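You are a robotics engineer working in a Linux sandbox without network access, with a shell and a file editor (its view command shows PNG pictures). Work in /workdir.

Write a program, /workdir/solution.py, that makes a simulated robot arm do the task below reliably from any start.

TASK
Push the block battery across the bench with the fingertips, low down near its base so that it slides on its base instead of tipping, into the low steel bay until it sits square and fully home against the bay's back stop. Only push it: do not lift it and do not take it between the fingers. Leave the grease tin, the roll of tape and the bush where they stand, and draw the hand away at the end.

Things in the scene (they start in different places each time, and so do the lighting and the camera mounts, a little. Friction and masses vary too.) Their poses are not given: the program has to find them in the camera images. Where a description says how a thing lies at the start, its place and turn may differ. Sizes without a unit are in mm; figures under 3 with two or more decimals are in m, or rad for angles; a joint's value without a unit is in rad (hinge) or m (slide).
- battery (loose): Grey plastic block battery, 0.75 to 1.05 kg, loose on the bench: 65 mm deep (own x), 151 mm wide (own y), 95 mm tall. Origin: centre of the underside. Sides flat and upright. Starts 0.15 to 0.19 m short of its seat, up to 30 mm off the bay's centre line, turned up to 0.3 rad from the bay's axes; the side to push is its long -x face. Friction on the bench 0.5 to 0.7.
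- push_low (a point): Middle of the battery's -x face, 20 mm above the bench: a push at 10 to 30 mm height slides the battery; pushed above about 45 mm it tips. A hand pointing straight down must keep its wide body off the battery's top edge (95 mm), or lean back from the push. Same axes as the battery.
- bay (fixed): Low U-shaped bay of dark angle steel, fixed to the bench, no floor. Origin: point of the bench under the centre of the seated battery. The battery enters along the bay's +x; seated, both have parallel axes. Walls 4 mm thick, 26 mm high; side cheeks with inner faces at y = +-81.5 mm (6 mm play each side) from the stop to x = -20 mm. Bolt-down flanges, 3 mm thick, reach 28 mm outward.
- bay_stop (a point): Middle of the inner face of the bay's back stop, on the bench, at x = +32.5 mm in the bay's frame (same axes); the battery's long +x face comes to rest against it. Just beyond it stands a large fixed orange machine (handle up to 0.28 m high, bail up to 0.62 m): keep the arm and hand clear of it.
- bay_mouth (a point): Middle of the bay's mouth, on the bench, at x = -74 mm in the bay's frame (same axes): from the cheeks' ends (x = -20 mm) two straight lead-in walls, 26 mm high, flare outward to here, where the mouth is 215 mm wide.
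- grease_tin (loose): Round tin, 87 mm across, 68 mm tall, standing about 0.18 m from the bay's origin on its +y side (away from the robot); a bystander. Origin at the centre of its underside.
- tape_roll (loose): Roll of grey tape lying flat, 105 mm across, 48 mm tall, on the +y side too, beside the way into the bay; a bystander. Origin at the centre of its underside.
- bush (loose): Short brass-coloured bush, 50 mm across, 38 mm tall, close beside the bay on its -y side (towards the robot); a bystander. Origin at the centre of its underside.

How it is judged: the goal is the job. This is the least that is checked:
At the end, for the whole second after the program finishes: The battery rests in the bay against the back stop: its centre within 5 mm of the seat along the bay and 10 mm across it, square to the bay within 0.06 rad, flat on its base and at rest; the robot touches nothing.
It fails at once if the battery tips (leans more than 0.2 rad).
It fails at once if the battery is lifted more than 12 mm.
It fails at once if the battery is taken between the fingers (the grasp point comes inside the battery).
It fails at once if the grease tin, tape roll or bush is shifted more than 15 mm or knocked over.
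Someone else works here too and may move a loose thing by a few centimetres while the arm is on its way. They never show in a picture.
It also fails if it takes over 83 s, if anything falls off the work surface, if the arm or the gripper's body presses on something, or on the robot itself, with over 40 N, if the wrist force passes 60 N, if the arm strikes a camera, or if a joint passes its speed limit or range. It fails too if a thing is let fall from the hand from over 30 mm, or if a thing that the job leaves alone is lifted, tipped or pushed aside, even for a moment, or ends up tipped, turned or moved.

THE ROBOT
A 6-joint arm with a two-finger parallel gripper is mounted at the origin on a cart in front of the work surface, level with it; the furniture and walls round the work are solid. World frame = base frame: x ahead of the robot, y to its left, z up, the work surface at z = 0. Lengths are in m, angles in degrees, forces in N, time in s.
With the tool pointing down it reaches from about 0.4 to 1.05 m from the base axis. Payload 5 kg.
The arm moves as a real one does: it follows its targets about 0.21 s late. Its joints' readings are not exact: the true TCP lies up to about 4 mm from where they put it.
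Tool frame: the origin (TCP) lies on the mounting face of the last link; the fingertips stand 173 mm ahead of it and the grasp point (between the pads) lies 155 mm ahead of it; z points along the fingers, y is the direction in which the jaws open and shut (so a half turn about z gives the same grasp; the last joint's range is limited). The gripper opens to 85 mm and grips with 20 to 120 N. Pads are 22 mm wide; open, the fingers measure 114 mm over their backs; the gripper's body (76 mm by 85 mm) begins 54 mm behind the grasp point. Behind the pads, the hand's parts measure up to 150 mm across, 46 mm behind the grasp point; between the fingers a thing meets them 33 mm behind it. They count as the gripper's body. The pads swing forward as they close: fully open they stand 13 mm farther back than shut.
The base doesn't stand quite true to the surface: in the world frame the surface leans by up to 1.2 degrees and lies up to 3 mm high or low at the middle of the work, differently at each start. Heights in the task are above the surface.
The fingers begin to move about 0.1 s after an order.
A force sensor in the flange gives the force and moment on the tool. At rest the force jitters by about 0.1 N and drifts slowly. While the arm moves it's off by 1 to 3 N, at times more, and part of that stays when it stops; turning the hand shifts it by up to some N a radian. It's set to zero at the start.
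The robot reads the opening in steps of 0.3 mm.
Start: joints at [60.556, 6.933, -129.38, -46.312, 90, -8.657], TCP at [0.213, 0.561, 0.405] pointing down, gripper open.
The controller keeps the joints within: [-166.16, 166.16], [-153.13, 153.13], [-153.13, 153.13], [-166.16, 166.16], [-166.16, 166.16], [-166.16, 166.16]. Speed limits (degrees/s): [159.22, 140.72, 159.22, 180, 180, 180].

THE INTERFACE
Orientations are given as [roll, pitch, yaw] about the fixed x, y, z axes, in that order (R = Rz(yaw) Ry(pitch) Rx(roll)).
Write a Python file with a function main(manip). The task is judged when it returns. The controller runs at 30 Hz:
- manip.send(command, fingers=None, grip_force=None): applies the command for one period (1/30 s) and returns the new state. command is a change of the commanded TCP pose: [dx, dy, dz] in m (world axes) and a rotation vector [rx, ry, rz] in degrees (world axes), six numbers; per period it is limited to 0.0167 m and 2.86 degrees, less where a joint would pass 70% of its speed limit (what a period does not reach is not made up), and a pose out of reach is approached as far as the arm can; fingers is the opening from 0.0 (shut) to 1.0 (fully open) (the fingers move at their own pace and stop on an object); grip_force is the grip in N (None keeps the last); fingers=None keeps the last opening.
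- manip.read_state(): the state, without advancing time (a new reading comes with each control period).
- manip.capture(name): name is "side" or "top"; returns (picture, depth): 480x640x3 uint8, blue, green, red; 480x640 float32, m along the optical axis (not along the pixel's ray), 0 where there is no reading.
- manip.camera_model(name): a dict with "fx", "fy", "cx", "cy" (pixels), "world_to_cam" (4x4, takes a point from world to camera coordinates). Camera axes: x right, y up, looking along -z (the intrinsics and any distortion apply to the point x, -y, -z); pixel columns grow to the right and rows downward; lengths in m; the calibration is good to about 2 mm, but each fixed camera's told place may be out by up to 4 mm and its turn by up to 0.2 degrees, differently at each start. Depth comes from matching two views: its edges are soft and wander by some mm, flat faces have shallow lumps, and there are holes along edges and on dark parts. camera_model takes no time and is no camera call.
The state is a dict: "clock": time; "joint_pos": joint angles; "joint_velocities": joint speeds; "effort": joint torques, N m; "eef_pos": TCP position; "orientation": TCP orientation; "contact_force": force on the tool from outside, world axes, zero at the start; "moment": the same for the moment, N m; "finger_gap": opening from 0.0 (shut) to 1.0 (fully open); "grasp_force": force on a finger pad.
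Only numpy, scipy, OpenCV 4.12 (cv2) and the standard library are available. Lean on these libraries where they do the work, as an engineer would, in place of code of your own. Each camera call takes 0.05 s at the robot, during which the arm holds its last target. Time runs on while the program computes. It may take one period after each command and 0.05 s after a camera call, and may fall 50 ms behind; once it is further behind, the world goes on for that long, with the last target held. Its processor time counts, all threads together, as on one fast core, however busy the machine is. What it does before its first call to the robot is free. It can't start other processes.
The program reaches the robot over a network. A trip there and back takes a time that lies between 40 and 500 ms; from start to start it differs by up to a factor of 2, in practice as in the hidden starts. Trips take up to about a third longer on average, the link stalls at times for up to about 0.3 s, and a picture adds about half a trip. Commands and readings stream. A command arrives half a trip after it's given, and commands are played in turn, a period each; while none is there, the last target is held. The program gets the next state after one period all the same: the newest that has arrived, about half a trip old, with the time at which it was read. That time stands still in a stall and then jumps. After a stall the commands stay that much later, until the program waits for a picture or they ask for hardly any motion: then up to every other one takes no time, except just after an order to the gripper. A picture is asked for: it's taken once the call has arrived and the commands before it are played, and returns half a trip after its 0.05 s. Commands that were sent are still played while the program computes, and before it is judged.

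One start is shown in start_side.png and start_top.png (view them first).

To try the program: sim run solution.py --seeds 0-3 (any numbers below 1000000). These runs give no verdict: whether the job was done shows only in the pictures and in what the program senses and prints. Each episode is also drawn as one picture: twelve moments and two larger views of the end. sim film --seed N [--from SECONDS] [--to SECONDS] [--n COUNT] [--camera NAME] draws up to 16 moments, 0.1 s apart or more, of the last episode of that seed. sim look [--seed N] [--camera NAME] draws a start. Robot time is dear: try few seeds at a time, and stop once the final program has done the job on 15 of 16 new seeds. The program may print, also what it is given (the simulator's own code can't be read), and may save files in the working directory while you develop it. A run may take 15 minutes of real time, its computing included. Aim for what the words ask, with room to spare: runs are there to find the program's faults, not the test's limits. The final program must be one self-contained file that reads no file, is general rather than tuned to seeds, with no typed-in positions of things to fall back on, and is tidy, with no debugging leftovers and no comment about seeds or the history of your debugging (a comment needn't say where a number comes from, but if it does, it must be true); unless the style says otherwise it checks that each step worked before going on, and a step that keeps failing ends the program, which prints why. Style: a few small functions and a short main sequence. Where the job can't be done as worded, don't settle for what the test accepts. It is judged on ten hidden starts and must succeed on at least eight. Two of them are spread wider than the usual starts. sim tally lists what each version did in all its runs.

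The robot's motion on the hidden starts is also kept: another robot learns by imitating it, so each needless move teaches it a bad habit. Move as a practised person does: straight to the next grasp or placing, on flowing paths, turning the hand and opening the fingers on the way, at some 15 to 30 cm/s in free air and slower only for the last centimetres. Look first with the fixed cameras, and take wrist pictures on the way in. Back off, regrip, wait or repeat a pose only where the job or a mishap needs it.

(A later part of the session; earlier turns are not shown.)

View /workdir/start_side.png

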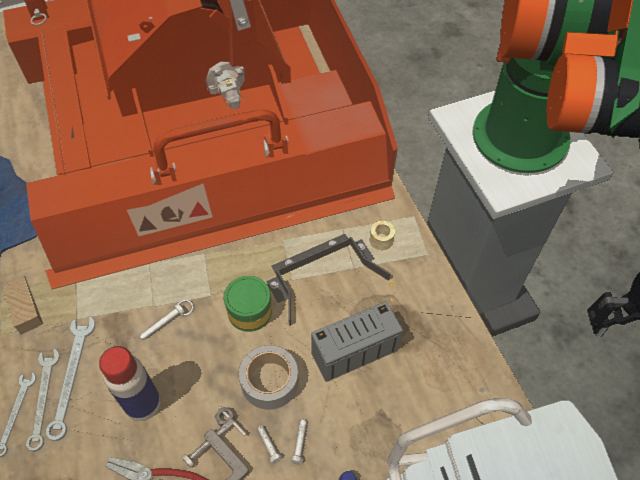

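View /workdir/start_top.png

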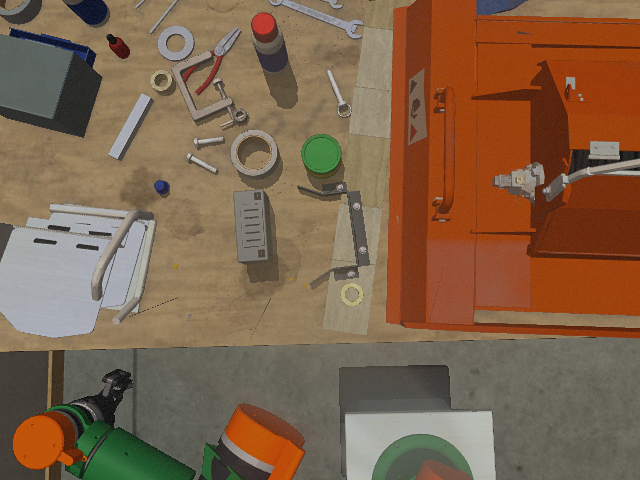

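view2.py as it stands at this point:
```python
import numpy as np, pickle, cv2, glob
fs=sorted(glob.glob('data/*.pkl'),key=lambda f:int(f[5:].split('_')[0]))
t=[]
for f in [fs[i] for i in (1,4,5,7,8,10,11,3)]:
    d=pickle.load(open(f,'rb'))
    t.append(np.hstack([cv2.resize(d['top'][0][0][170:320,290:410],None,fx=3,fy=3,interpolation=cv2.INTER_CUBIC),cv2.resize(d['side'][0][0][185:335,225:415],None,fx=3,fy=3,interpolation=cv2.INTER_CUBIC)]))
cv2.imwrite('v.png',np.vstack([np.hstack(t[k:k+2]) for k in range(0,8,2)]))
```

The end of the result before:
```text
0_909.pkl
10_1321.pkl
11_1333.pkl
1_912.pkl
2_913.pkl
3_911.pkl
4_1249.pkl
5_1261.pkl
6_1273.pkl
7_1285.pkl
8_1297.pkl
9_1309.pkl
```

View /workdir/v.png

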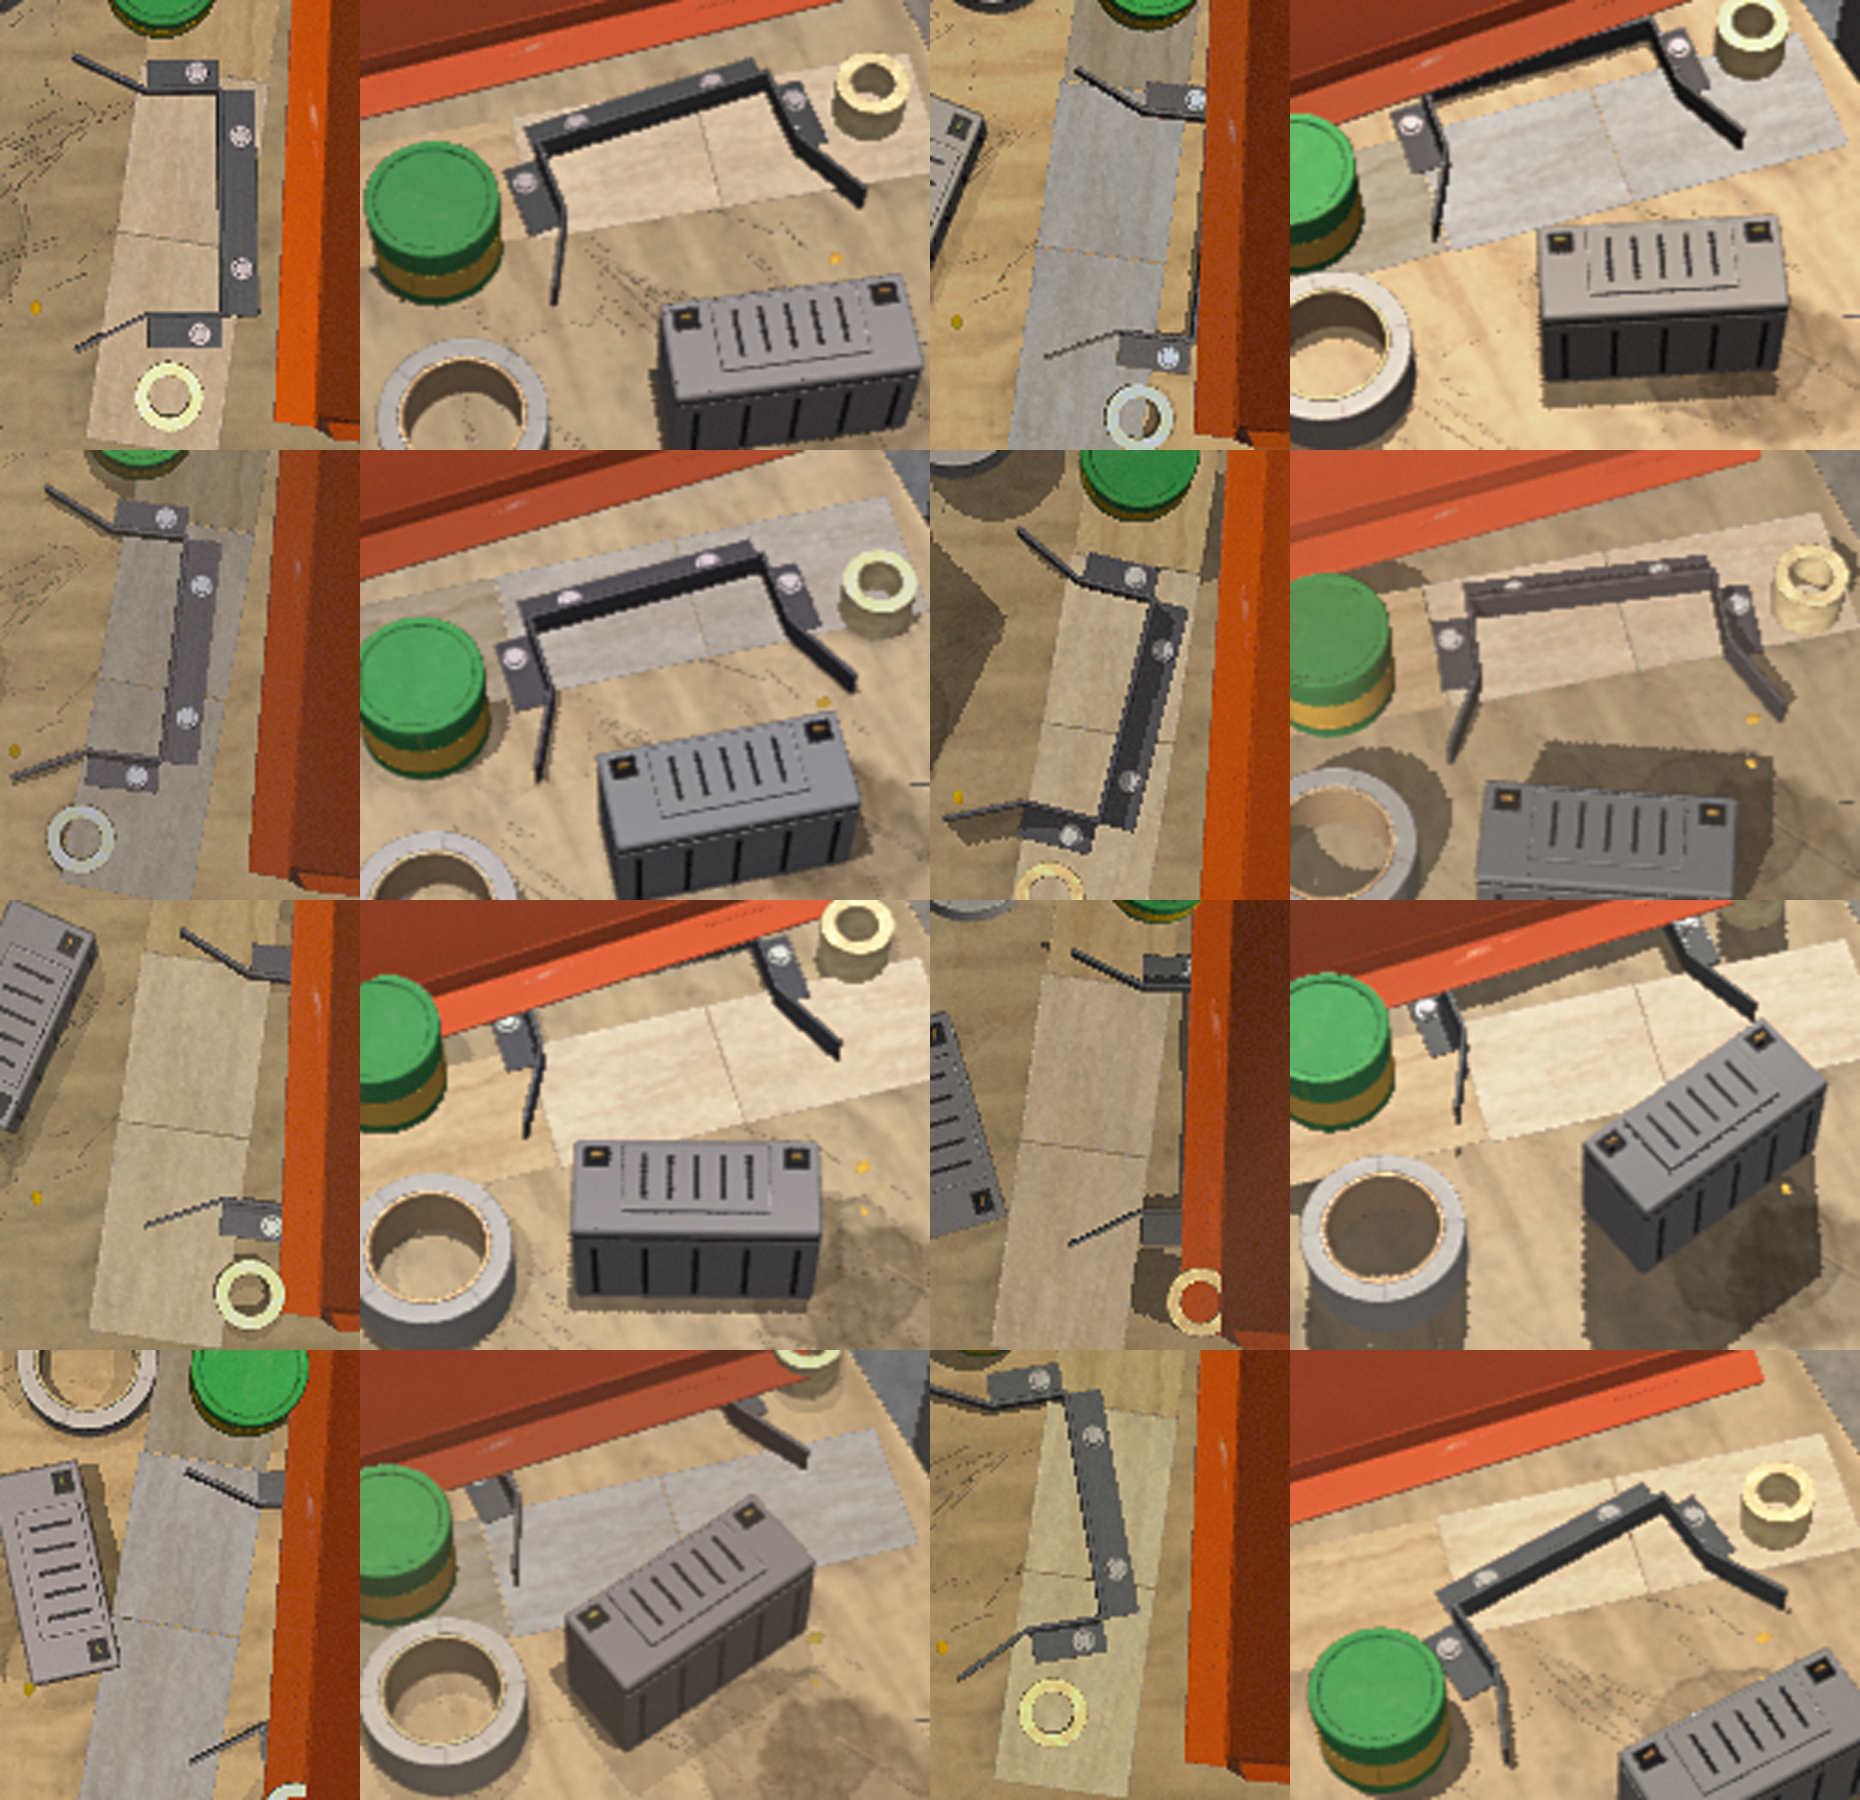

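```bash
cd /workdir; cat > percep.py <<'E'
"""Push the block battery into its bay with both fingertips, the hand leaning back.

Planar poses are (x, y, yaw) in the bench frame: the world frame tilted and raised onto the bench.
"""
import cv2
import numpy as np
from scipy.interpolate import CubicSpline
from scipy.optimize import least_squares
from scipy.spatial.transform import Rotation

cv2.setNumThreads(1)

HALF_DEPTH, HALF_WIDTH, BATTERY_HEIGHT = 0.0325, 0.0755, 0.095
CHEEK_END, MOUTH = (-0.020, 0.0815), (-0.074, 0.1075)
WALL, WALL_HEIGHT, FLANGE, FLANGE_HEIGHT = 0.004, 0.026, 0.028, 0.003
TAPE_RADIUS, TAPE_HEIGHT = 0.0525, 0.048


class Failure(Exception):
    """A step that did not work."""


# ---------------------------------------------------------------- geometry

def place(pose, points):
    """Points given in the frame of a planar pose, expressed in its parent frame."""
    out = np.array(points, float)
    c, s = np.cos(pose[2]), np.sin(pose[2])
    out[..., :2] = out[..., :2] @ [[c, s], [-s, c]] + pose[:2]
    return out


def compose(frame, pose):
    return place(frame, pose) + [0, 0, frame[2]]


def relative(frame, pose):
    return place((0, 0, -frame[2]), np.subtract(pose, frame))


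def slab(start, end, thickness, height):
    """Corners of an upright slab that stands to the left of the line from start to end."""
    dx, dy = np.subtract(end, start)
    side = thickness * np.array([-dy, dx]) / np.hypot(dx, dy)
    return np.array([[*p, z] for p in (start, end, end + side, start + side) for z in (0, height)])


def bay_slabs():
    corner = (HALF_DEPTH, CHEEK_END[1])
    half = [slab(MOUTH, CHEEK_END, WALL, WALL_HEIGHT)]
    for start, end in ((CHEEK_END, corner), (corner, (HALF_DEPTH, 0))):
        half += [slab(start, end, WALL, WALL_HEIGHT), slab(start, end, FLANGE, FLANGE_HEIGHT)]
    return half + [part * [1, -1, 1] for part in half]


BAY = bay_slabs()
BATTERY = [slab((-HALF_DEPTH, -HALF_WIDTH), (HALF_DEPTH, -HALF_WIDTH), 2 * HALF_WIDTH, BATTERY_HEIGHT)]


# ---------------------------------------------------------------- vision

def fit_bench(points):
    """Bench-to-world transform from a robust plane through the points near z = 0."""
    near = points[np.abs(points[:, 2]) < 0.025]
    basis = np.c_[near[:, :2], np.ones(len(near))]
    a, b, c = least_squares(lambda p: basis @ p - near[:, 2], np.zeros(3), lambda p: basis,
                            loss="cauchy", f_scale=0.003).x
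    bench = np.eye(4)
    bench[:3, :3], bench[2, 3] = Rotation.from_rotvec([b, -a, 0]).as_matrix(), c
    return bench


class View:
    """One colour and depth picture, tied to the bench frame."""

    def __init__(self, manip, name, bench=None):
        picture, depth = manip.capture(name)
        model = manip.camera_model(name)
        lens = np.array([[model["fx"], 0, -model["cx"]], [0, -model["fy"], -model["cy"]], [0, 0, -1]])
        to_pixels = np.vstack([lens @ np.array(model["world_to_cam"])[:3], [0, 0, 0, 1]])
        rows, cols = np.indices(depth.shape, np.float32)
        rays = cv2.merge([cols * depth, rows * depth, depth])
        if bench is None:
            bench = fit_bench(cv2.transform(rays[::8, ::8], np.linalg.inv(to_pixels)[:3]).reshape(-1, 3))
        self.bench, self.camera = bench, (to_pixels @ bench)[:3]
        self.points = cv2.transform(rays, np.linalg.inv(to_pixels @ bench)[:3])
        self.height = np.where(depth > 0, self.points[..., 2], np.float32(np.nan))
        blue, green, self.red = cv2.split(cv2.log(picture.astype(np.float32) + 20))
        self.warmth = self.red - blue
        self.orange = self.red - green > 0.4
        self.hidden = cv2.dilate((self.orange | (self.height > 0.135)).astype(np.uint8), np.ones((5, 5)))

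    def plane(self, pose, height, half_size, cell):
        """Homography from a level grid centred on a pose to the picture, and the grid's size."""
        half = np.round(np.divide(half_size, cell)).astype(int)
        origin, along, across = place(pose, cell * (np.array([[0, 0], [1, 0], [0, 1]]) - half))
        grid = np.array([[*(along - origin), 0, 0], [*(across - origin), 0, 0], [*origin, height, 1]]).T
        return self.camera @ grid, tuple(2 * half + 1)


def rectify(image, homography, size):
    return cv2.warpPerspective(image, homography, size, flags=cv2.INTER_LINEAR | cv2.WARP_INVERSE_MAP)


def edges(image, softness):
    """Image gradient as two channels, with strong edges levelled off to unit length."""
    image = cv2.GaussianBlur(image, (0, 0), 0.8)
    gx, gy = cv2.Sobel(image, cv2.CV_32F, 1, 0) / 8, cv2.Sobel(image, cv2.CV_32F, 0, 1) / 8
    length = cv2.magnitude(gx, gy) + softness
    return cv2.merge([gx / length, gy / length])


def match_outline(view, contrast, solid, guess, reach, turns, cell):
    """Pose near the guess where the solid's silhouette best fits a low patch of the contrast image."""
    level = solid[0][:, 2].max()
    extent = np.abs(np.vstack(solid)[:, :2]).max(0)
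    half_size = extent + extent[::-1] * np.sin(np.abs(turns).max()) + 0.025
    homography, size = view.plane(guess, level, half_size + np.round(reach / cell) * cell, cell)
    field = edges(rectify(contrast, homography, size), 15 * cell)
    field[rectify(view.hidden, homography, size) > 0] = 0
    homography, size = view.plane(guess, level, half_size, cell)
    to_grid = np.linalg.inv(homography) @ view.camera
    best = (-np.inf, guess)
    for turn in turns:
        shape = np.zeros((4 * size[1], 4 * size[0]), np.uint8)
        for part in solid:
            corners = cv2.perspectiveTransform(place(guess + [0, 0, turn], part)[None], to_grid)[0]
            cv2.fillConvexPoly(shape, cv2.convexHull(np.int32(4 * corners + 2)), 255)
        template = edges(cv2.resize(shape, size, interpolation=cv2.INTER_AREA) / np.float32(-255), 1)
        scores = cv2.matchTemplate(field, template, cv2.TM_CCORR) / np.linalg.norm(template, axis=2).sum()
        _, score, _, spot = cv2.minMaxLoc(scores)
        if score > best[0]:
            best = (score, compose(guess, [*(cell * (np.array(spot) - len(scores) // 2)), turn]))
    return best


def fit_battery(view, guess):
    return match_outline(view, view.warmth, BATTERY, guess, 0.008, np.linspace(-0.06, 0.06, 11), 0.001)


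def find_battery(view):
    """Pose of the one grey top of the battery's height and size, its +x towards the orange machine."""
    top = (np.abs(view.height - BATTERY_HEIGHT) < 0.02) & ~view.orange
    top = cv2.morphologyEx(top.astype(np.uint8), cv2.MORPH_OPEN, np.ones((3, 3)))
    count, labels, stats, _ = cv2.connectedComponentsWithStats(top)
    machine = np.median(view.points[view.orange & (view.height > 0)][::20, :2], axis=0)
    for label in np.flatnonzero(stats[1:, cv2.CC_STAT_AREA] > 1000) + 1:
        spots = view.points[labels == label][:, :2]
        centre, axes, spread = cv2.PCACompute2(spots, None)
        if np.abs(np.sqrt(3 * spread.ravel()) - [HALF_WIDTH, HALF_DEPTH]).max() < 0.01:
            ahead = axes[1] * np.sign(axes[1] @ (machine - centre[0]))
            return fit_battery(view, np.array([*centre[0], np.arctan2(ahead[1], ahead[0])], float)), np.array([*centre[0], np.arctan2(ahead[1], ahead[0])])
    raise Failure("the battery is not in sight")


def fit_bay(view, guess):
    return match_outline(view, view.red + view.warmth, BAY, guess, 0.014, np.linspace(-0.04, 0.04, 9), 0.001)


def find_bay(view, battery):
    score, rough = match_outline(view, view.red + view.warmth, BAY, compose(battery, [0.17, 0, 0]), 0.12,
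                                 np.linspace(-0.56, 0.56, 29), 0.0025)
    return score, fit_bay(view, rough)
E
cat > tp.py <<'E'
from percep import *
import pickle,glob,time
np.set_printoptions(precision=1,suppress=True)
class M:
    def __init__(s,d): s.d=d
    def capture(s,n): return s.d[n][0]
    def camera_model(s,n): return s.d[n][1]
def draw(im,v,solid,pose,k):
    for p in solid:
        c=cv2.perspectiveTransform(place(pose,p)[None],v.camera)[0]
        cv2.polylines(im,[cv2.convexHull(np.int32((c+.5)*k))],True,(0,255,255),1)
U=np.array([1e3,1e3,57.3])
if __name__=='__main__':
  fs=sorted(glob.glob('data/*.pkl'),key=lambda f:int(f[5:].split('_')[0]));t=[]
  for f in fs:
    d=pickle.load(open(f,'rb'));m=M(d)
    t0=time.time();top=View(m,'top');side=View(m,'side');t1=time.time()
    (sb,b),b0=find_battery(top);t2=time.time()
    sc,(s,bay)=find_bay(top,b);t3=time.time()
    (sb2,b2),_=find_battery(side) if 0 else (match_outline(side,side.warmth,BATTERY,b,.016,np.linspace(-.06,.06,11),.001),0)
    s2,bay2=fit_bay(side,bay)
    z=[(v.bench@[*b[:2],0,1])[2]*1e3 for v in (top,side)]
    print(f[5:7],'t %.2f %.2f %.2f'%(t1-t0,t2-t1,t3-t2),'sc %.2f %.2f | %.2f %.2f %.2f'%(sb,sb2,sc,s,s2),'rel',relative(bay,b)*U,'pca',relative(b,b0)*U,'dbat',(b2-b)*U,'dbay',(bay2-bay)*U,'z',np.array(z),(top.bench[:2,2]-side.bench[:2,2])*57.3)
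    im=cv2.resize(d['top'][0][0],None,fx=3,fy=3,interpolation=cv2.INTER_CUBIC);draw(im,top,BAY,bay,3);draw(im,top,BATTERY,b,3)
    t.append(im[480:930,630:1230])
  cv2.imwrite('v.png',np.vstack([np.hstack(t[k:k+3]) for k in range(0,12,3)]))
E
OMP_NUM_THREADS=1 python3 tp.py
```

View /workdir/v.png

```text
0_ t 0.09 0.20 0.80 sc 0.78 0.71 | 0.26 0.34 0.39 rel [-156.    24.9    7.4] pca [-1.  -1.   1.4] dbat [-3.2  7.4  0. ] dbay [-5.1  4.3  0. ] z [ 0.5 -0.1] [-0.2  0. ]
1_ t 0.04 0.18 0.79 sc 0.75 0.75 | 0.71 0.77 0.87 rel [-186.    -4.2  -12.6] pca [ 2.9 -2.2 -3.4] dbat [0.7 2.9 0.7] dbay [-1. -1.  0.] z [-2.5 -6.3] [-0.2  0.1]
2_ t 0.05 0.19 0.79 sc 0.73 0.73 | 0.72 0.78 0.87 rel [-166.2   13.4  -14.9] pca [ 2.  -0.  -1.4] dbat [ 6.4 10.2  0. ] dbay [5.6 7.  0.6] z [5.6 3.1] [-0.   0.2]
3_ t 0.02 0.18 0.81 sc 0.77 0.61 | 0.72 0.82 0.80 rel [-176.6   -4.5   -3.4] pca [ 0.1 -2.   3.4] dbat [ 5.1 -0.6  1.4] dbay [ 3.6 -3.5  0. ] z [5.  4.6] [-0.  -0.2]
4_ t 0.02 0.19 0.81 sc 0.79 0.67 | 0.40 0.47 0.66 rel [-186.5   -7.2  -16. ] pca [ 3. -2.  0.] dbat [2.5 3.3 0.7] dbay [2.1 0.7 0.6] z [-7.5  4.1] [ 0. -0.]
5_ t 0.03 0.19 0.81 sc 0.72 0.74 | 0.68 0.79 0.85 rel [-149.8    9.    -5.7] pca [ 2.  -0.  -1.4] dbat [2.9 9.6 0. ] dbay [ 1.5  5.9 -0.6] z [9.6 4.3] [0.  0.1]
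6_ t 0.06 0.19 0.80 sc 0.73 0.55 | 0.46 0.53 0.62 rel [-167.6  -22.    11.5] pca [2.  0.1 3.4] dbat [ 2.8 10.1  0. ] dbay [-0.1  5.1  0. ] z [5.4 7.5] [0.1 0.1]
7_ t 0.02 0.20 0.85 sc 0.73 0.75 | 0.78 0.83 0.86 rel [-183.5   26.6  -13.2] pca [ 1.1  4.  -1.4] dbat [13.   3.6  0. ] dbay [11.4  0.4  0. ] z [-1.3 -2.1] [0.2 0. ]
8_ t 0.02 0.19 0.80 sc 0.70 0.76 | 0.30 0.39 0.45 rel [-184.7   25.7  -17.8] pca [ 1.1  1.9 -3.4] dbat [-3.2  2.6  0. ] dbay [-6.2 -1.2  0. ] z [7.5 0.5] [-0.3  0.1]
9_ t 0.04 0.19 0.80 sc 0.71 0.58 | 0.44 0.52 0.64 rel [-166.   -20.2   -5.2] pca [ 2. -1.  0.] dbat [2.2 6.7 0. ] dbay [0.9 3.9 0. ] z [3.1 5.4] [-0.1 -0.2]
10 t 0.05 0.19 0.79 sc 0.78 0.68 | 0.31 0.37 0.39 rel [-172.8  -25.8   16.6] pca [-1. -0.  0.] dbat [6.8 1.8 0.7] dbay [ 4.9 -3.2  0.6] z [-1.7 -5.4] [ 0.1 -0. ]
11 t 0.07 0.19 0.80 sc 0.69 0.29 | 0.23 0.29 0.33 rel [-170.2   29.5   11.5] pca [-0.1 -2.  -2.1] dbat [1.6 6.5 0.7] dbay [-2. -0.  0.] z [ 0.2 -0.8] [-0.1  0. ]
```

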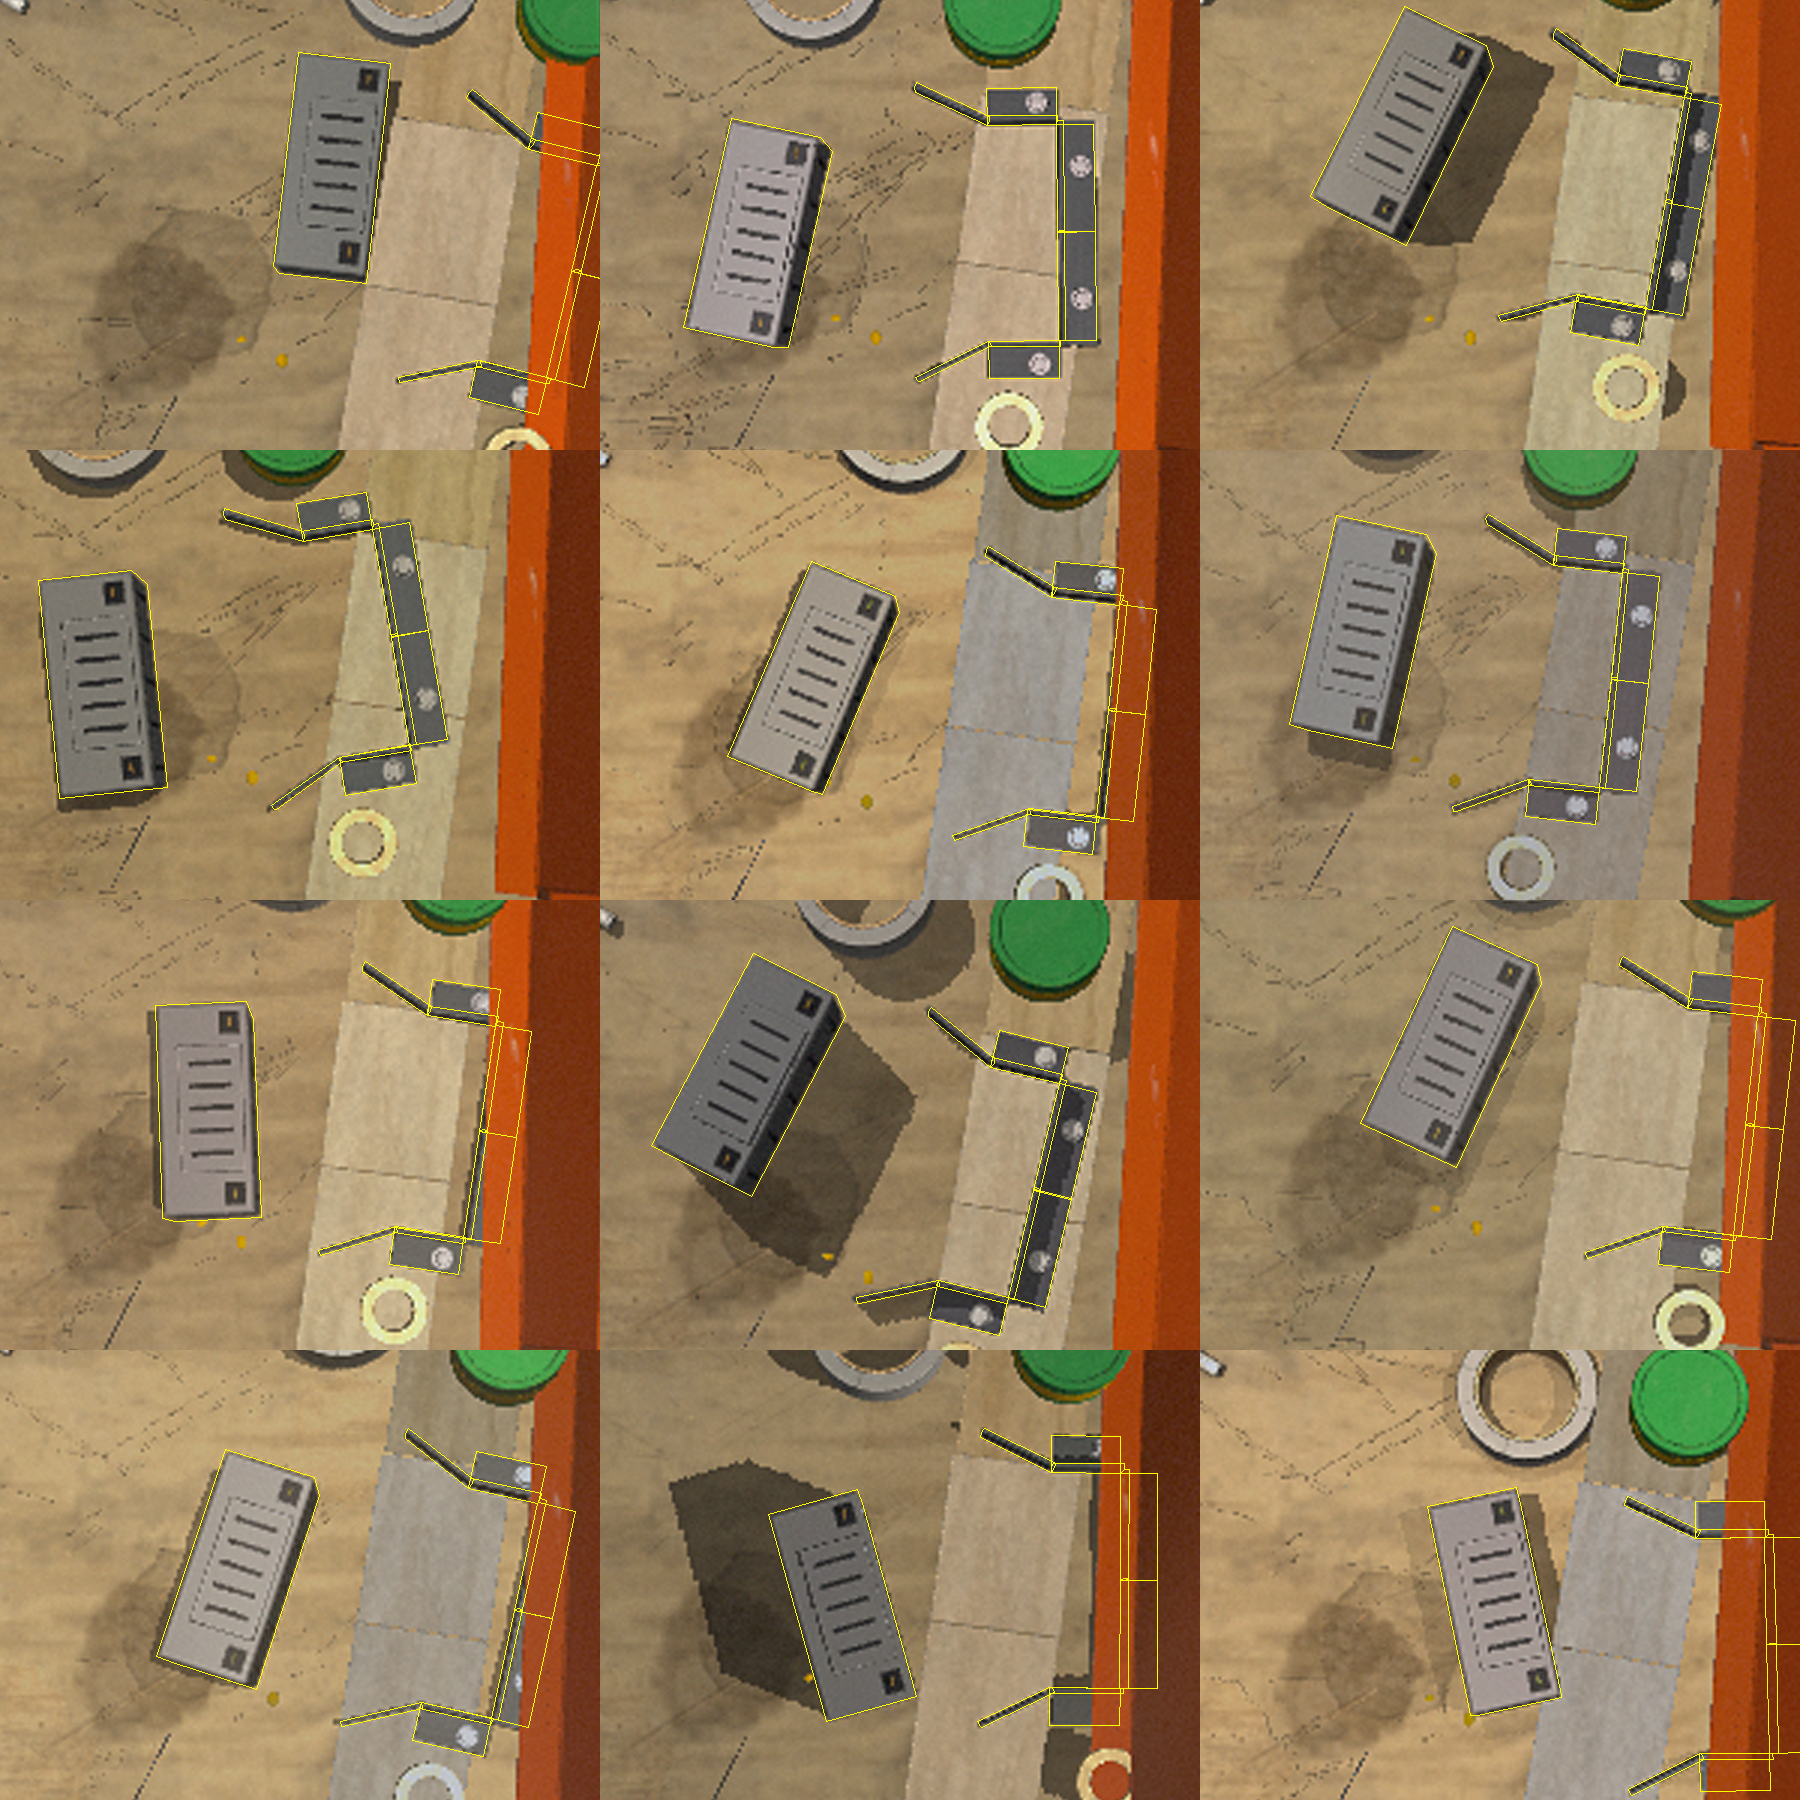

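```bash
cd /workdir; cat > solution.py <<'E'
"""Push the block battery into its bay with both fingertips, the open hand leaning back.

Two fingertips on one face make the battery follow the hand, so it can be steered along a planned
path. Planar poses are (x, y, yaw) in the bench frame: the world frame set down onto the bench.
"""
import cv2
import numpy as np
from scipy.interpolate import BPoly, PchipInterpolator
from scipy.optimize import least_squares, minimize
from scipy.spatial.transform import Rotation

cv2.setNumThreads(1)

# Things, in m.
HALF_DEPTH, HALF_WIDTH, BATTERY_HEIGHT = 0.0325, 0.0755, 0.095
CHEEK_END, MOUTH = (-0.020, 0.0815), (-0.074, 0.1075)
WALL, WALL_HEIGHT, FLANGE, FLANGE_HEIGHT = 0.004, 0.026, 0.028, 0.003
TAPE_RADIUS, TAPE_HEIGHT = 0.0525, 0.048

# Hand and motion, in m, rad, s and N.
TIP = np.array([-0.011, 0.0, 0.160])  # midway between the open fingertips' leading corners, tool frame
LEAN = np.radians(35)                 # keeps the gripper's body behind the battery's top edge
PUSH_HEIGHT = 0.022
PERIOD = 1 / 30
FREE_SPEED, PUSH_SPEED, CREEP_SPEED, ACCELERATION = 0.28, 0.06, 0.008, 0.5
SEATED_FORCE, JAM_FORCE = 13.0, 22.0
CHECKPOINT = -0.095                   # bay x at which the battery's line is checked and corrected
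ATTEMPTS = 3

CELL = 0.002                          # grid of the rectified pictures


class Failure(Exception):
    """A step that did not work."""


# ---------------------------------------------------------------- geometry

def place(pose, points):
    """Points given in the frame of a planar pose, expressed in its parent frame."""
    out = np.array(points, float)
    c, s = np.cos(pose[2]), np.sin(pose[2])
    out[..., :2] = out[..., :2] @ [[c, s], [-s, c]] + pose[:2]
    return out


def compose(frame, pose):
    return place(frame, pose) + [0, 0, frame[2]]


def relative(frame, pose):
    return place((0, 0, -frame[2]), np.subtract(pose, frame))


def prism(outline, height):
    return np.array([[*point, z] for point in outline for z in (0, height)])


def slab(start, end, thickness, height):
    """Upright slab standing to the left of the line from start to end."""
    dx, dy = np.subtract(end, start)
    side = thickness * np.array([-dy, dx]) / np.hypot(dx, dy)
    return prism((start, end, end + side, start + side), height)


def bay_parts():
    corner = (HALF_DEPTH, CHEEK_END[1])
    half = [slab(MOUTH, CHEEK_END, WALL, WALL_HEIGHT)]
    for start, end in ((CHEEK_END, corner), (corner, (HALF_DEPTH, 0))):
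        half += [slab(start, end, WALL, WALL_HEIGHT), slab(start, end, FLANGE, FLANGE_HEIGHT)]
    return half + [part * [1, -1, 1] for part in half]


CORNERS = np.array([[1, 1], [1, -1], [-1, -1], [-1, 1]]) * [HALF_DEPTH, HALF_WIDTH]
BATTERY = [prism(CORNERS, BATTERY_HEIGHT)]
TAPE = [prism([(TAPE_RADIUS * np.cos(a), TAPE_RADIUS * np.sin(a)) for a in np.arange(32) * np.pi / 16],
              TAPE_HEIGHT)]
BAY = bay_parts()


# ---------------------------------------------------------------- vision

def unproject(depth, model):
    """World-to-pixel projection of a camera and the world point of each pixel."""
    lens = np.array([[model["fx"], 0, -model["cx"]], [0, -model["fy"], -model["cy"]], [0, 0, -1]])
    projection = lens @ np.array(model["world_to_cam"])[:3]
    rows, cols = np.indices(depth.shape, np.float32)
    back = np.linalg.inv(np.vstack([projection, [0, 0, 0, 1]]))[:3]
    return projection, cv2.transform(cv2.merge([cols * depth, rows * depth, depth]), back)


def fit_plane(points):
    """Coefficients of z = a x + b y + c through the points near z = 0, ignoring clutter."""
    near = points[np.abs(points[..., 2]) < 0.025].astype(float)
    basis = np.c_[near[:, :2], np.ones(len(near))]
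    return least_squares(lambda p: basis @ p - near[:, 2], np.zeros(3), lambda p: basis,
                         loss="cauchy", f_scale=0.003).x


def bench_frame(plane):
    """Bench-to-world transform."""
    frame = np.eye(4)
    frame[:3, :3] = Rotation.from_rotvec([plane[1], -plane[0], 0]).as_matrix()
    frame[2, 3] = plane[2]
    return frame


class View:
    """One colour and depth picture, tied to the bench as this camera sees it."""

    def __init__(self, manip, name, plane=None):
        picture, depth = manip.capture(name)
        projection, points = unproject(depth, manip.camera_model(name))
        self.plane = fit_plane(points[::8, ::8]) if plane is None else plane
        self.projection = projection @ bench_frame(self.plane)
        self.points = cv2.transform(points, np.linalg.inv(bench_frame(self.plane))[:3])
        self.height = np.where(depth > 0, self.points[..., 2], 0)
        blue, green, self.red = cv2.split(cv2.log(picture.astype(np.float32) + 20))
        self.warmth = self.red - blue  # high on wood, lit or shaded; low on grey things
        self.orange = self.red - green > 0.4
        self.hidden = cv2.dilate(np.uint8(self.orange | (self.height > 0.135)), np.ones((5, 5)))

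    def grid(self, pose, level, half_size):
        """Homography from a level grid centred on a pose to the picture, and the grid's size."""
        half = np.round(np.divide(half_size, CELL)).astype(int)
        origin, along, across = place(pose, CELL * (np.array([[0, 0], [1, 0], [0, 1]]) - half))
        axes = np.array([[*(along - origin), 0, 0], [*(across - origin), 0, 0], [*origin, level, 1]])
        return self.projection @ axes.T, tuple(2 * half + 1)

    def edges(self, image, pose, level, half_size):
        """Edge field of an image on such a grid, blank where the machine or the arm is in the way."""
        homography, size = self.grid(pose, level, half_size)
        patch, hidden = (cv2.warpPerspective(layer, homography, size, flags=cv2.INTER_LINEAR | cv2.WARP_INVERSE_MAP)
                         for layer in (image, self.hidden))
        return edge_field(patch) * (hidden == 0)[..., None]

    def silhouette(self, solid, pose, level):
        """Edge field that a dark solid at this pose would give."""
        homography, size = self.grid(pose, level, np.abs(np.vstack(solid)[:, :2]).max(0) + 0.024)
        to_grid = np.linalg.inv(homography) @ self.projection
        shape = np.full((4 * size[1], 4 * size[0]), 255, np.uint8)
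        for part in solid:
            corners = cv2.perspectiveTransform(place(pose, part)[None], to_grid)[0]
            cv2.fillConvexPoly(shape, cv2.convexHull(np.int32(4 * corners + 2)), 0)
        return edge_field(cv2.resize(shape, size, interpolation=cv2.INTER_AREA) / np.float32(2550))


def edge_field(image):
    """Gradient as two channels, strong edges levelled off towards unit length."""
    gx, gy = (cv2.Sobel(image, cv2.CV_32F, *order, scale=1 / 8) for order in ((1, 0), (0, 1)))
    length = cv2.magnitude(gx, gy) + 0.04
    return cv2.merge([gx / length, gy / length])


def match(view, image, level, template, guesses, reach):
    """Best pose of an edge template within reach of the guesses, and its score (about 1 at best)."""
    half_size = CELL * (np.array(template.shape[1::-1]) // 2)
    template = template / np.sum(template ** 2)
    found = []
    for guess in guesses:
        scores = cv2.matchTemplate(view.edges(image, guess, level, half_size + reach), template, cv2.TM_CCORR)
        _, score, _, spot = cv2.minMaxLoc(scores)
        found.append((score, compose(guess, [*(CELL * (np.array(spot) - len(scores) // 2)), 0])))
    rough = max(found, key=lambda item: item[0])[1]
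    unit = np.array([CELL, CELL, 0.02])
    best = minimize(lambda step: -np.vdot(template, view.edges(image, rough + unit * step, level, half_size)),
                    np.zeros(3), method="Nelder-Mead",
                    options={"initial_simplex": np.eye(4, 3) - 0.25, "xatol": 0.1, "fatol": 1, "maxfev": 60})
    return rough + unit * best.x, -best.fun


def turned(pose, limit):
    return [pose + [0, 0, turn] for turn in np.arange(-limit, limit + 0.01, 0.05)]


def find_battery(view):
    """Pose of the top that has the battery's height and size, its +x towards the orange machine."""
    top = np.uint8((np.abs(view.height - BATTERY_HEIGHT) < 0.02) & ~view.orange)
    _, labels, stats, _ = cv2.connectedComponentsWithStats(cv2.morphologyEx(top, cv2.MORPH_OPEN, np.ones((3, 3))))
    machine = np.median(view.points[view.orange & (view.height > 0)][::20, :2], axis=0)
    for label in np.flatnonzero(stats[1:, cv2.CC_STAT_AREA] > 1000) + 1:
        (centre,), axes, spread = cv2.PCACompute2(view.points[labels == label][:, :2].astype(float), None)
        if np.abs(np.sqrt(3 * spread.ravel()) - [HALF_WIDTH, HALF_DEPTH]).max() < 0.012:
            ahead = axes[1] * np.sign(axes[1] @ (machine - centre))
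            guess = np.array([*centre, np.arctan2(ahead[1], ahead[0])])
            outline = view.silhouette(BATTERY, guess, BATTERY_HEIGHT)
            pose, score = match(view, view.warmth, BATTERY_HEIGHT, outline, turned(guess, 0.1), 0.008)
            print("battery score", round(score, 2))  #DBG
            if score > 0.3:
                return pose
    raise Failure("the battery is not in sight")


def find_bay(view, guesses, reach):
    """Pose of the dark bay; its lead-in walls are enough where the machine hides the rest."""
    outline = view.silhouette(BAY, guesses[len(guesses) // 2], WALL_HEIGHT / 2)
    pose, score = match(view, view.red + view.warmth, WALL_HEIGHT / 2, outline, guesses, reach)
    print("bay score", round(score, 2))  #DBG
    if score < 0.12:
        raise Failure("the bay is not in sight")
    return pose


def find_tape(view, bay):
    """Centre of the tape roll in the bay's frame; None if it is not beside the way in."""
    guess = compose(bay, [-0.15, 0.17, 0])
    image = view.warmth - 10 * np.clip(view.height, 0, TAPE_HEIGHT)
    pose, score = match(view, image, TAPE_HEIGHT, view.silhouette(TAPE, guess, TAPE_HEIGHT), [guess], 0.1)
    print("tape score", round(score, 2))  #DBG
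    return relative(bay, pose)[:2] if score > 0.5 else None


class Scene:
    """The bench, the bay, and the battery and tape roll as last seen from the top camera."""

    def __init__(self, manip):
        self.manip = manip
        top, side = View(manip, "top"), View(manip, "side")
        battery = find_battery(top)
        self.top_bay = find_bay(top, [compose(pose, [0.17, 0, 0]) for pose in turned(battery, 0.55)], 0.07)
        self.top_plane = top.plane
        self.lid = top.edges(top.red, battery, BATTERY_HEIGHT, (HALF_DEPTH - 0.004, HALF_WIDTH - 0.004))
        # The cameras' errors are independent, so their mean is the better guide for the arm.
        self.bay = (self.top_bay + find_bay(side, [self.top_bay], 0.02)) / 2
        self.bench = bench_frame((top.plane + side.plane) / 2)
        self.battery, self.tape = relative(self.top_bay, battery), find_tape(top, self.top_bay)

    def look(self, expected, reach, turn):
        """Find the battery again by the markings on its lid, near the pose expected in the bay's frame."""
        view = View(self.manip, "top", self.top_plane)
        guesses = turned(compose(self.top_bay, expected), turn)
        pose, score = match(view, view.red, BATTERY_HEIGHT, self.lid, guesses, reach)
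        self.battery, self.tape = relative(self.top_bay, pose), find_tape(view, self.top_bay)
        print("look", round(score, 2), self.battery * [1e3, 1e3, 57.3], "expected", np.multiply(expected, [1e3, 1e3, 57.3]), self.tape)  #DBG
        return score
E
cat > tp.py <<'E'
from solution import *
import pickle,glob,time
np.set_printoptions(precision=1,suppress=True)
class M:
    def __init__(s,d): s.d=d
    def capture(s,n): return s.d[n][0]
    def camera_model(s,n): return s.d[n][1]
U=np.array([1e3,1e3,57.3])
if __name__=='__main__':
  fs=sorted(glob.glob('data/*.pkl'),key=lambda f:int(f[5:].split('_')[0]));t=[]
  import io,contextlib
  for f in fs:
    d=pickle.load(open(f,'rb'));m=M(d);o=io.StringIO()
    with contextlib.redirect_stdout(o):
        t0=time.time();s=Scene(m);t1=time.time();b=s.battery.copy();s.look(b+[.02,.02,.12],.06,.3);t2=time.time()
    print(f[5:7],'t %.2f %.2f'%(t1-t0,t2-t1),[l.split()[-1] for l in o.getvalue().split('\n')[:4]],b*U,(s.battery-b)*U,'bay',s.bay*U,2*(s.bay-s.top_bay)*U,None if s.tape is None else s.tape*1e3)
  v=View(m,'top');P=v.points[v.height>0.03]
  print('max height, rows y, cols x=.25...75')
  for y in np.arange(.5,.8,.025): print('%.3f'%y,[int(1e3*np.percentile(np.r_[0,P[(abs(P[:,0]-x)<.025)&(abs(P[:,1]-y)<.0125),2]],97)) for x in np.arange(.3,.76,.05)])
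E
OMP_NUM_THREADS=1 python3 tp.py
```

```text
0_ t 0.57 0.17 ['1.44', '0.67', '0.78', '1.65'] [-156.8   24.8    7.7] [-0. -0. -0.] bay [ 504.6   58.5 -104. ] [-5.1  3.8  0. ] [-138.2  186. ]
1_ t 0.55 0.17 ['1.5', '1.56', '1.75', '1.68'] [-185.6   -3.   -11.8] [ 0.1  0.1 -0.1] bay [506.8 130.6 -90.2] [-0.7 -1.9 -0.1] [-149.   194.3]
2_ t 0.55 0.18 ['1.27', '1.61', '1.81', '1.64'] [-165.8   13.4  -15.3] [-0.  0. -0.] bay [ 540.8  126.6 -102. ] [4.6 6.8 0.2] [-149.   194.4]
3_ t 0.54 0.17 ['1.47', '1.67', '1.64', '1.61'] [-176.7   -4.5   -3.3] [ 0.1 -0.   0.1] bay [526.6 170.5 -81.3] [ 4.  -4.1  0.5] [-150.9  195.9]
4_ t 0.54 0.17 ['1.53', '0.95', '1.33', '1.72'] [-187.2   -6.8  -15.9] [ 0.  -0.   0.1] bay [500.8  87.9 -97.3] [1.5 0.  0.3] [-148.   200.4]
5_ t 0.54 0.17 ['1.39', '1.58', '1.71', '1.61'] [-149.8    8.    -5.8] [-0.  0.  0.] bay [513.2 157.4 -95.1] [2.1 5.6 0.1] [-159.3  199.2]
6_ t 0.54 0.17 ['1.33', '1.05', '1.24', '1.63'] [-167.4  -22.    11.7] [ 0.1 -0.  -0. ] bay [ 514.8   94.1 -100.5] [1.  5.8 0.5] [-144.1  195.3]
7_ t 0.54 0.17 ['1.42', '1.71', '1.74', '1.65'] [-183.7   25.7  -12.7] [ 0.1 -0.1  0. ] bay [ 502.8  149.5 -103.5] [12.  -0.3  0.3] [-143.3  188.3]
8_ t 0.54 0.17 ['1.22', '0.78', '0.92', '1.63'] [-184.5   26.7  -17.1] [-0.1  0.   0. ] bay [504.9  71.2 -98.1] [-5.8 -2.1 -0. ] [-156.5  190. ]
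9_ t 0.56 0.17 ['1.37', '1.02', '1.32', '1.6'] [-165.4  -21.2   -5.3] [ 0.1 -0.   0. ] bay [ 500.1   97.6 -103.2] [0.2 3.3 0. ] [-144.4  198.6]
10 t 0.54 0.17 ['1.47', '0.75', '0.77', '1.6'] [-172.4  -26.2   16.8] [-0.1 -0.  -0. ] bay [515.8  60.  -91.6] [ 5.2 -3.8  0.5] [-151.9  186.2]
11 t 0.54 0.17 ['1.24', '0.57', '0.67', '1.68'] [-170.1   28.2   11.6] [-0.  -0.1  0. ] bay [486.4  46.6 -88.9] [-1.1  0.   0.5] [-148.3  188.9]
max height, rows y, cols x=.25...75
0.500 [0, 0, 0, 0, 0, 0, 0, 0, 0, 0]
0.525 [333, 0, 0, 0, 0, 0, 0, 0, 0, 0]
0.550 [326, 0, 0, 0, 0, 167, 166, 29, 0, 0]
0.575 [0, 0, 0, 272, 266, 214, 165, 0, 0, 0]
0.600 [0, 0, 244, 272, 258, 186, 122, 0, 0, 0]
0.625 [0, 238, 230, 237, 210, 179, 88, 0, 0, 0]
0.650 [0, 239, 231, 219, 202, 187, 53, 0, 0, 32]
0.675 [0, 243, 236, 219, 204, 188, 53, 0, 0, 0]
0.700 [45, 242, 237, 219, 205, 191, 73, 0, 0, 0]
0.725 [52, 242, 239, 222, 205, 191, 70, 0, 0, 0]
0.750 [48, 238, 238, 220, 204, 195, 70, 0, 0, 0]
0.775 [0, 219, 236, 222, 208, 198, 72, 0, 0, 0]
0.800 [0, 179, 233, 221, 210, 220, 129, 0, 0, 0]
```

```bash
cd /workdir; cat > v3.py <<'E'
from tp import *
fs=sorted(glob.glob('data/*.pkl'))
P=[];C=[]
for f in fs[:6]:
    d=pickle.load(open(f,'rb'))
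    for n in('top','side'):
        (im,dep),m=d[n];_,p=unproject(dep,m);k=(dep>0)&(p[...,2]>0.015);P.append(p[k]);C.append(im[k])
P=np.vstack(P);C=np.vstack(C)
def plot(a,b,ra,rb,sel,order):
    im=np.full((900,900,3),(90,50,20),np.uint8);p=P[sel];c=C[sel];o=np.argsort(p[:,order]);p=p[o];c=c[o]
    u=((p[:,a]-ra)*1000).astype(int);v=(899-(p[:,b]-rb)*1000).astype(int);k=(u>=0)&(u<900)&(v>=0)&(v<900);im[v[k],u[k]]=c[k]
    for i in range(0,900,100):
        im[:,i]=128;im[899-i]=128;cv2.putText(im,'%.1f'%(ra+i/1e3),(i,890),0,.5,(0,255,255));cv2.putText(im,'%.1f'%(rb+i/1e3),(0,897-i),0,.5,(0,255,255))
    return im
cv2.imwrite('v.png',np.hstack([plot(0,1,-.1,-.1,P[:,2]>0,2),plot(1,2,0,0,(P[:,0]<.65)&(P[:,0]>0),0)]))
E
python3 v3.py
```

View /workdir/v.png

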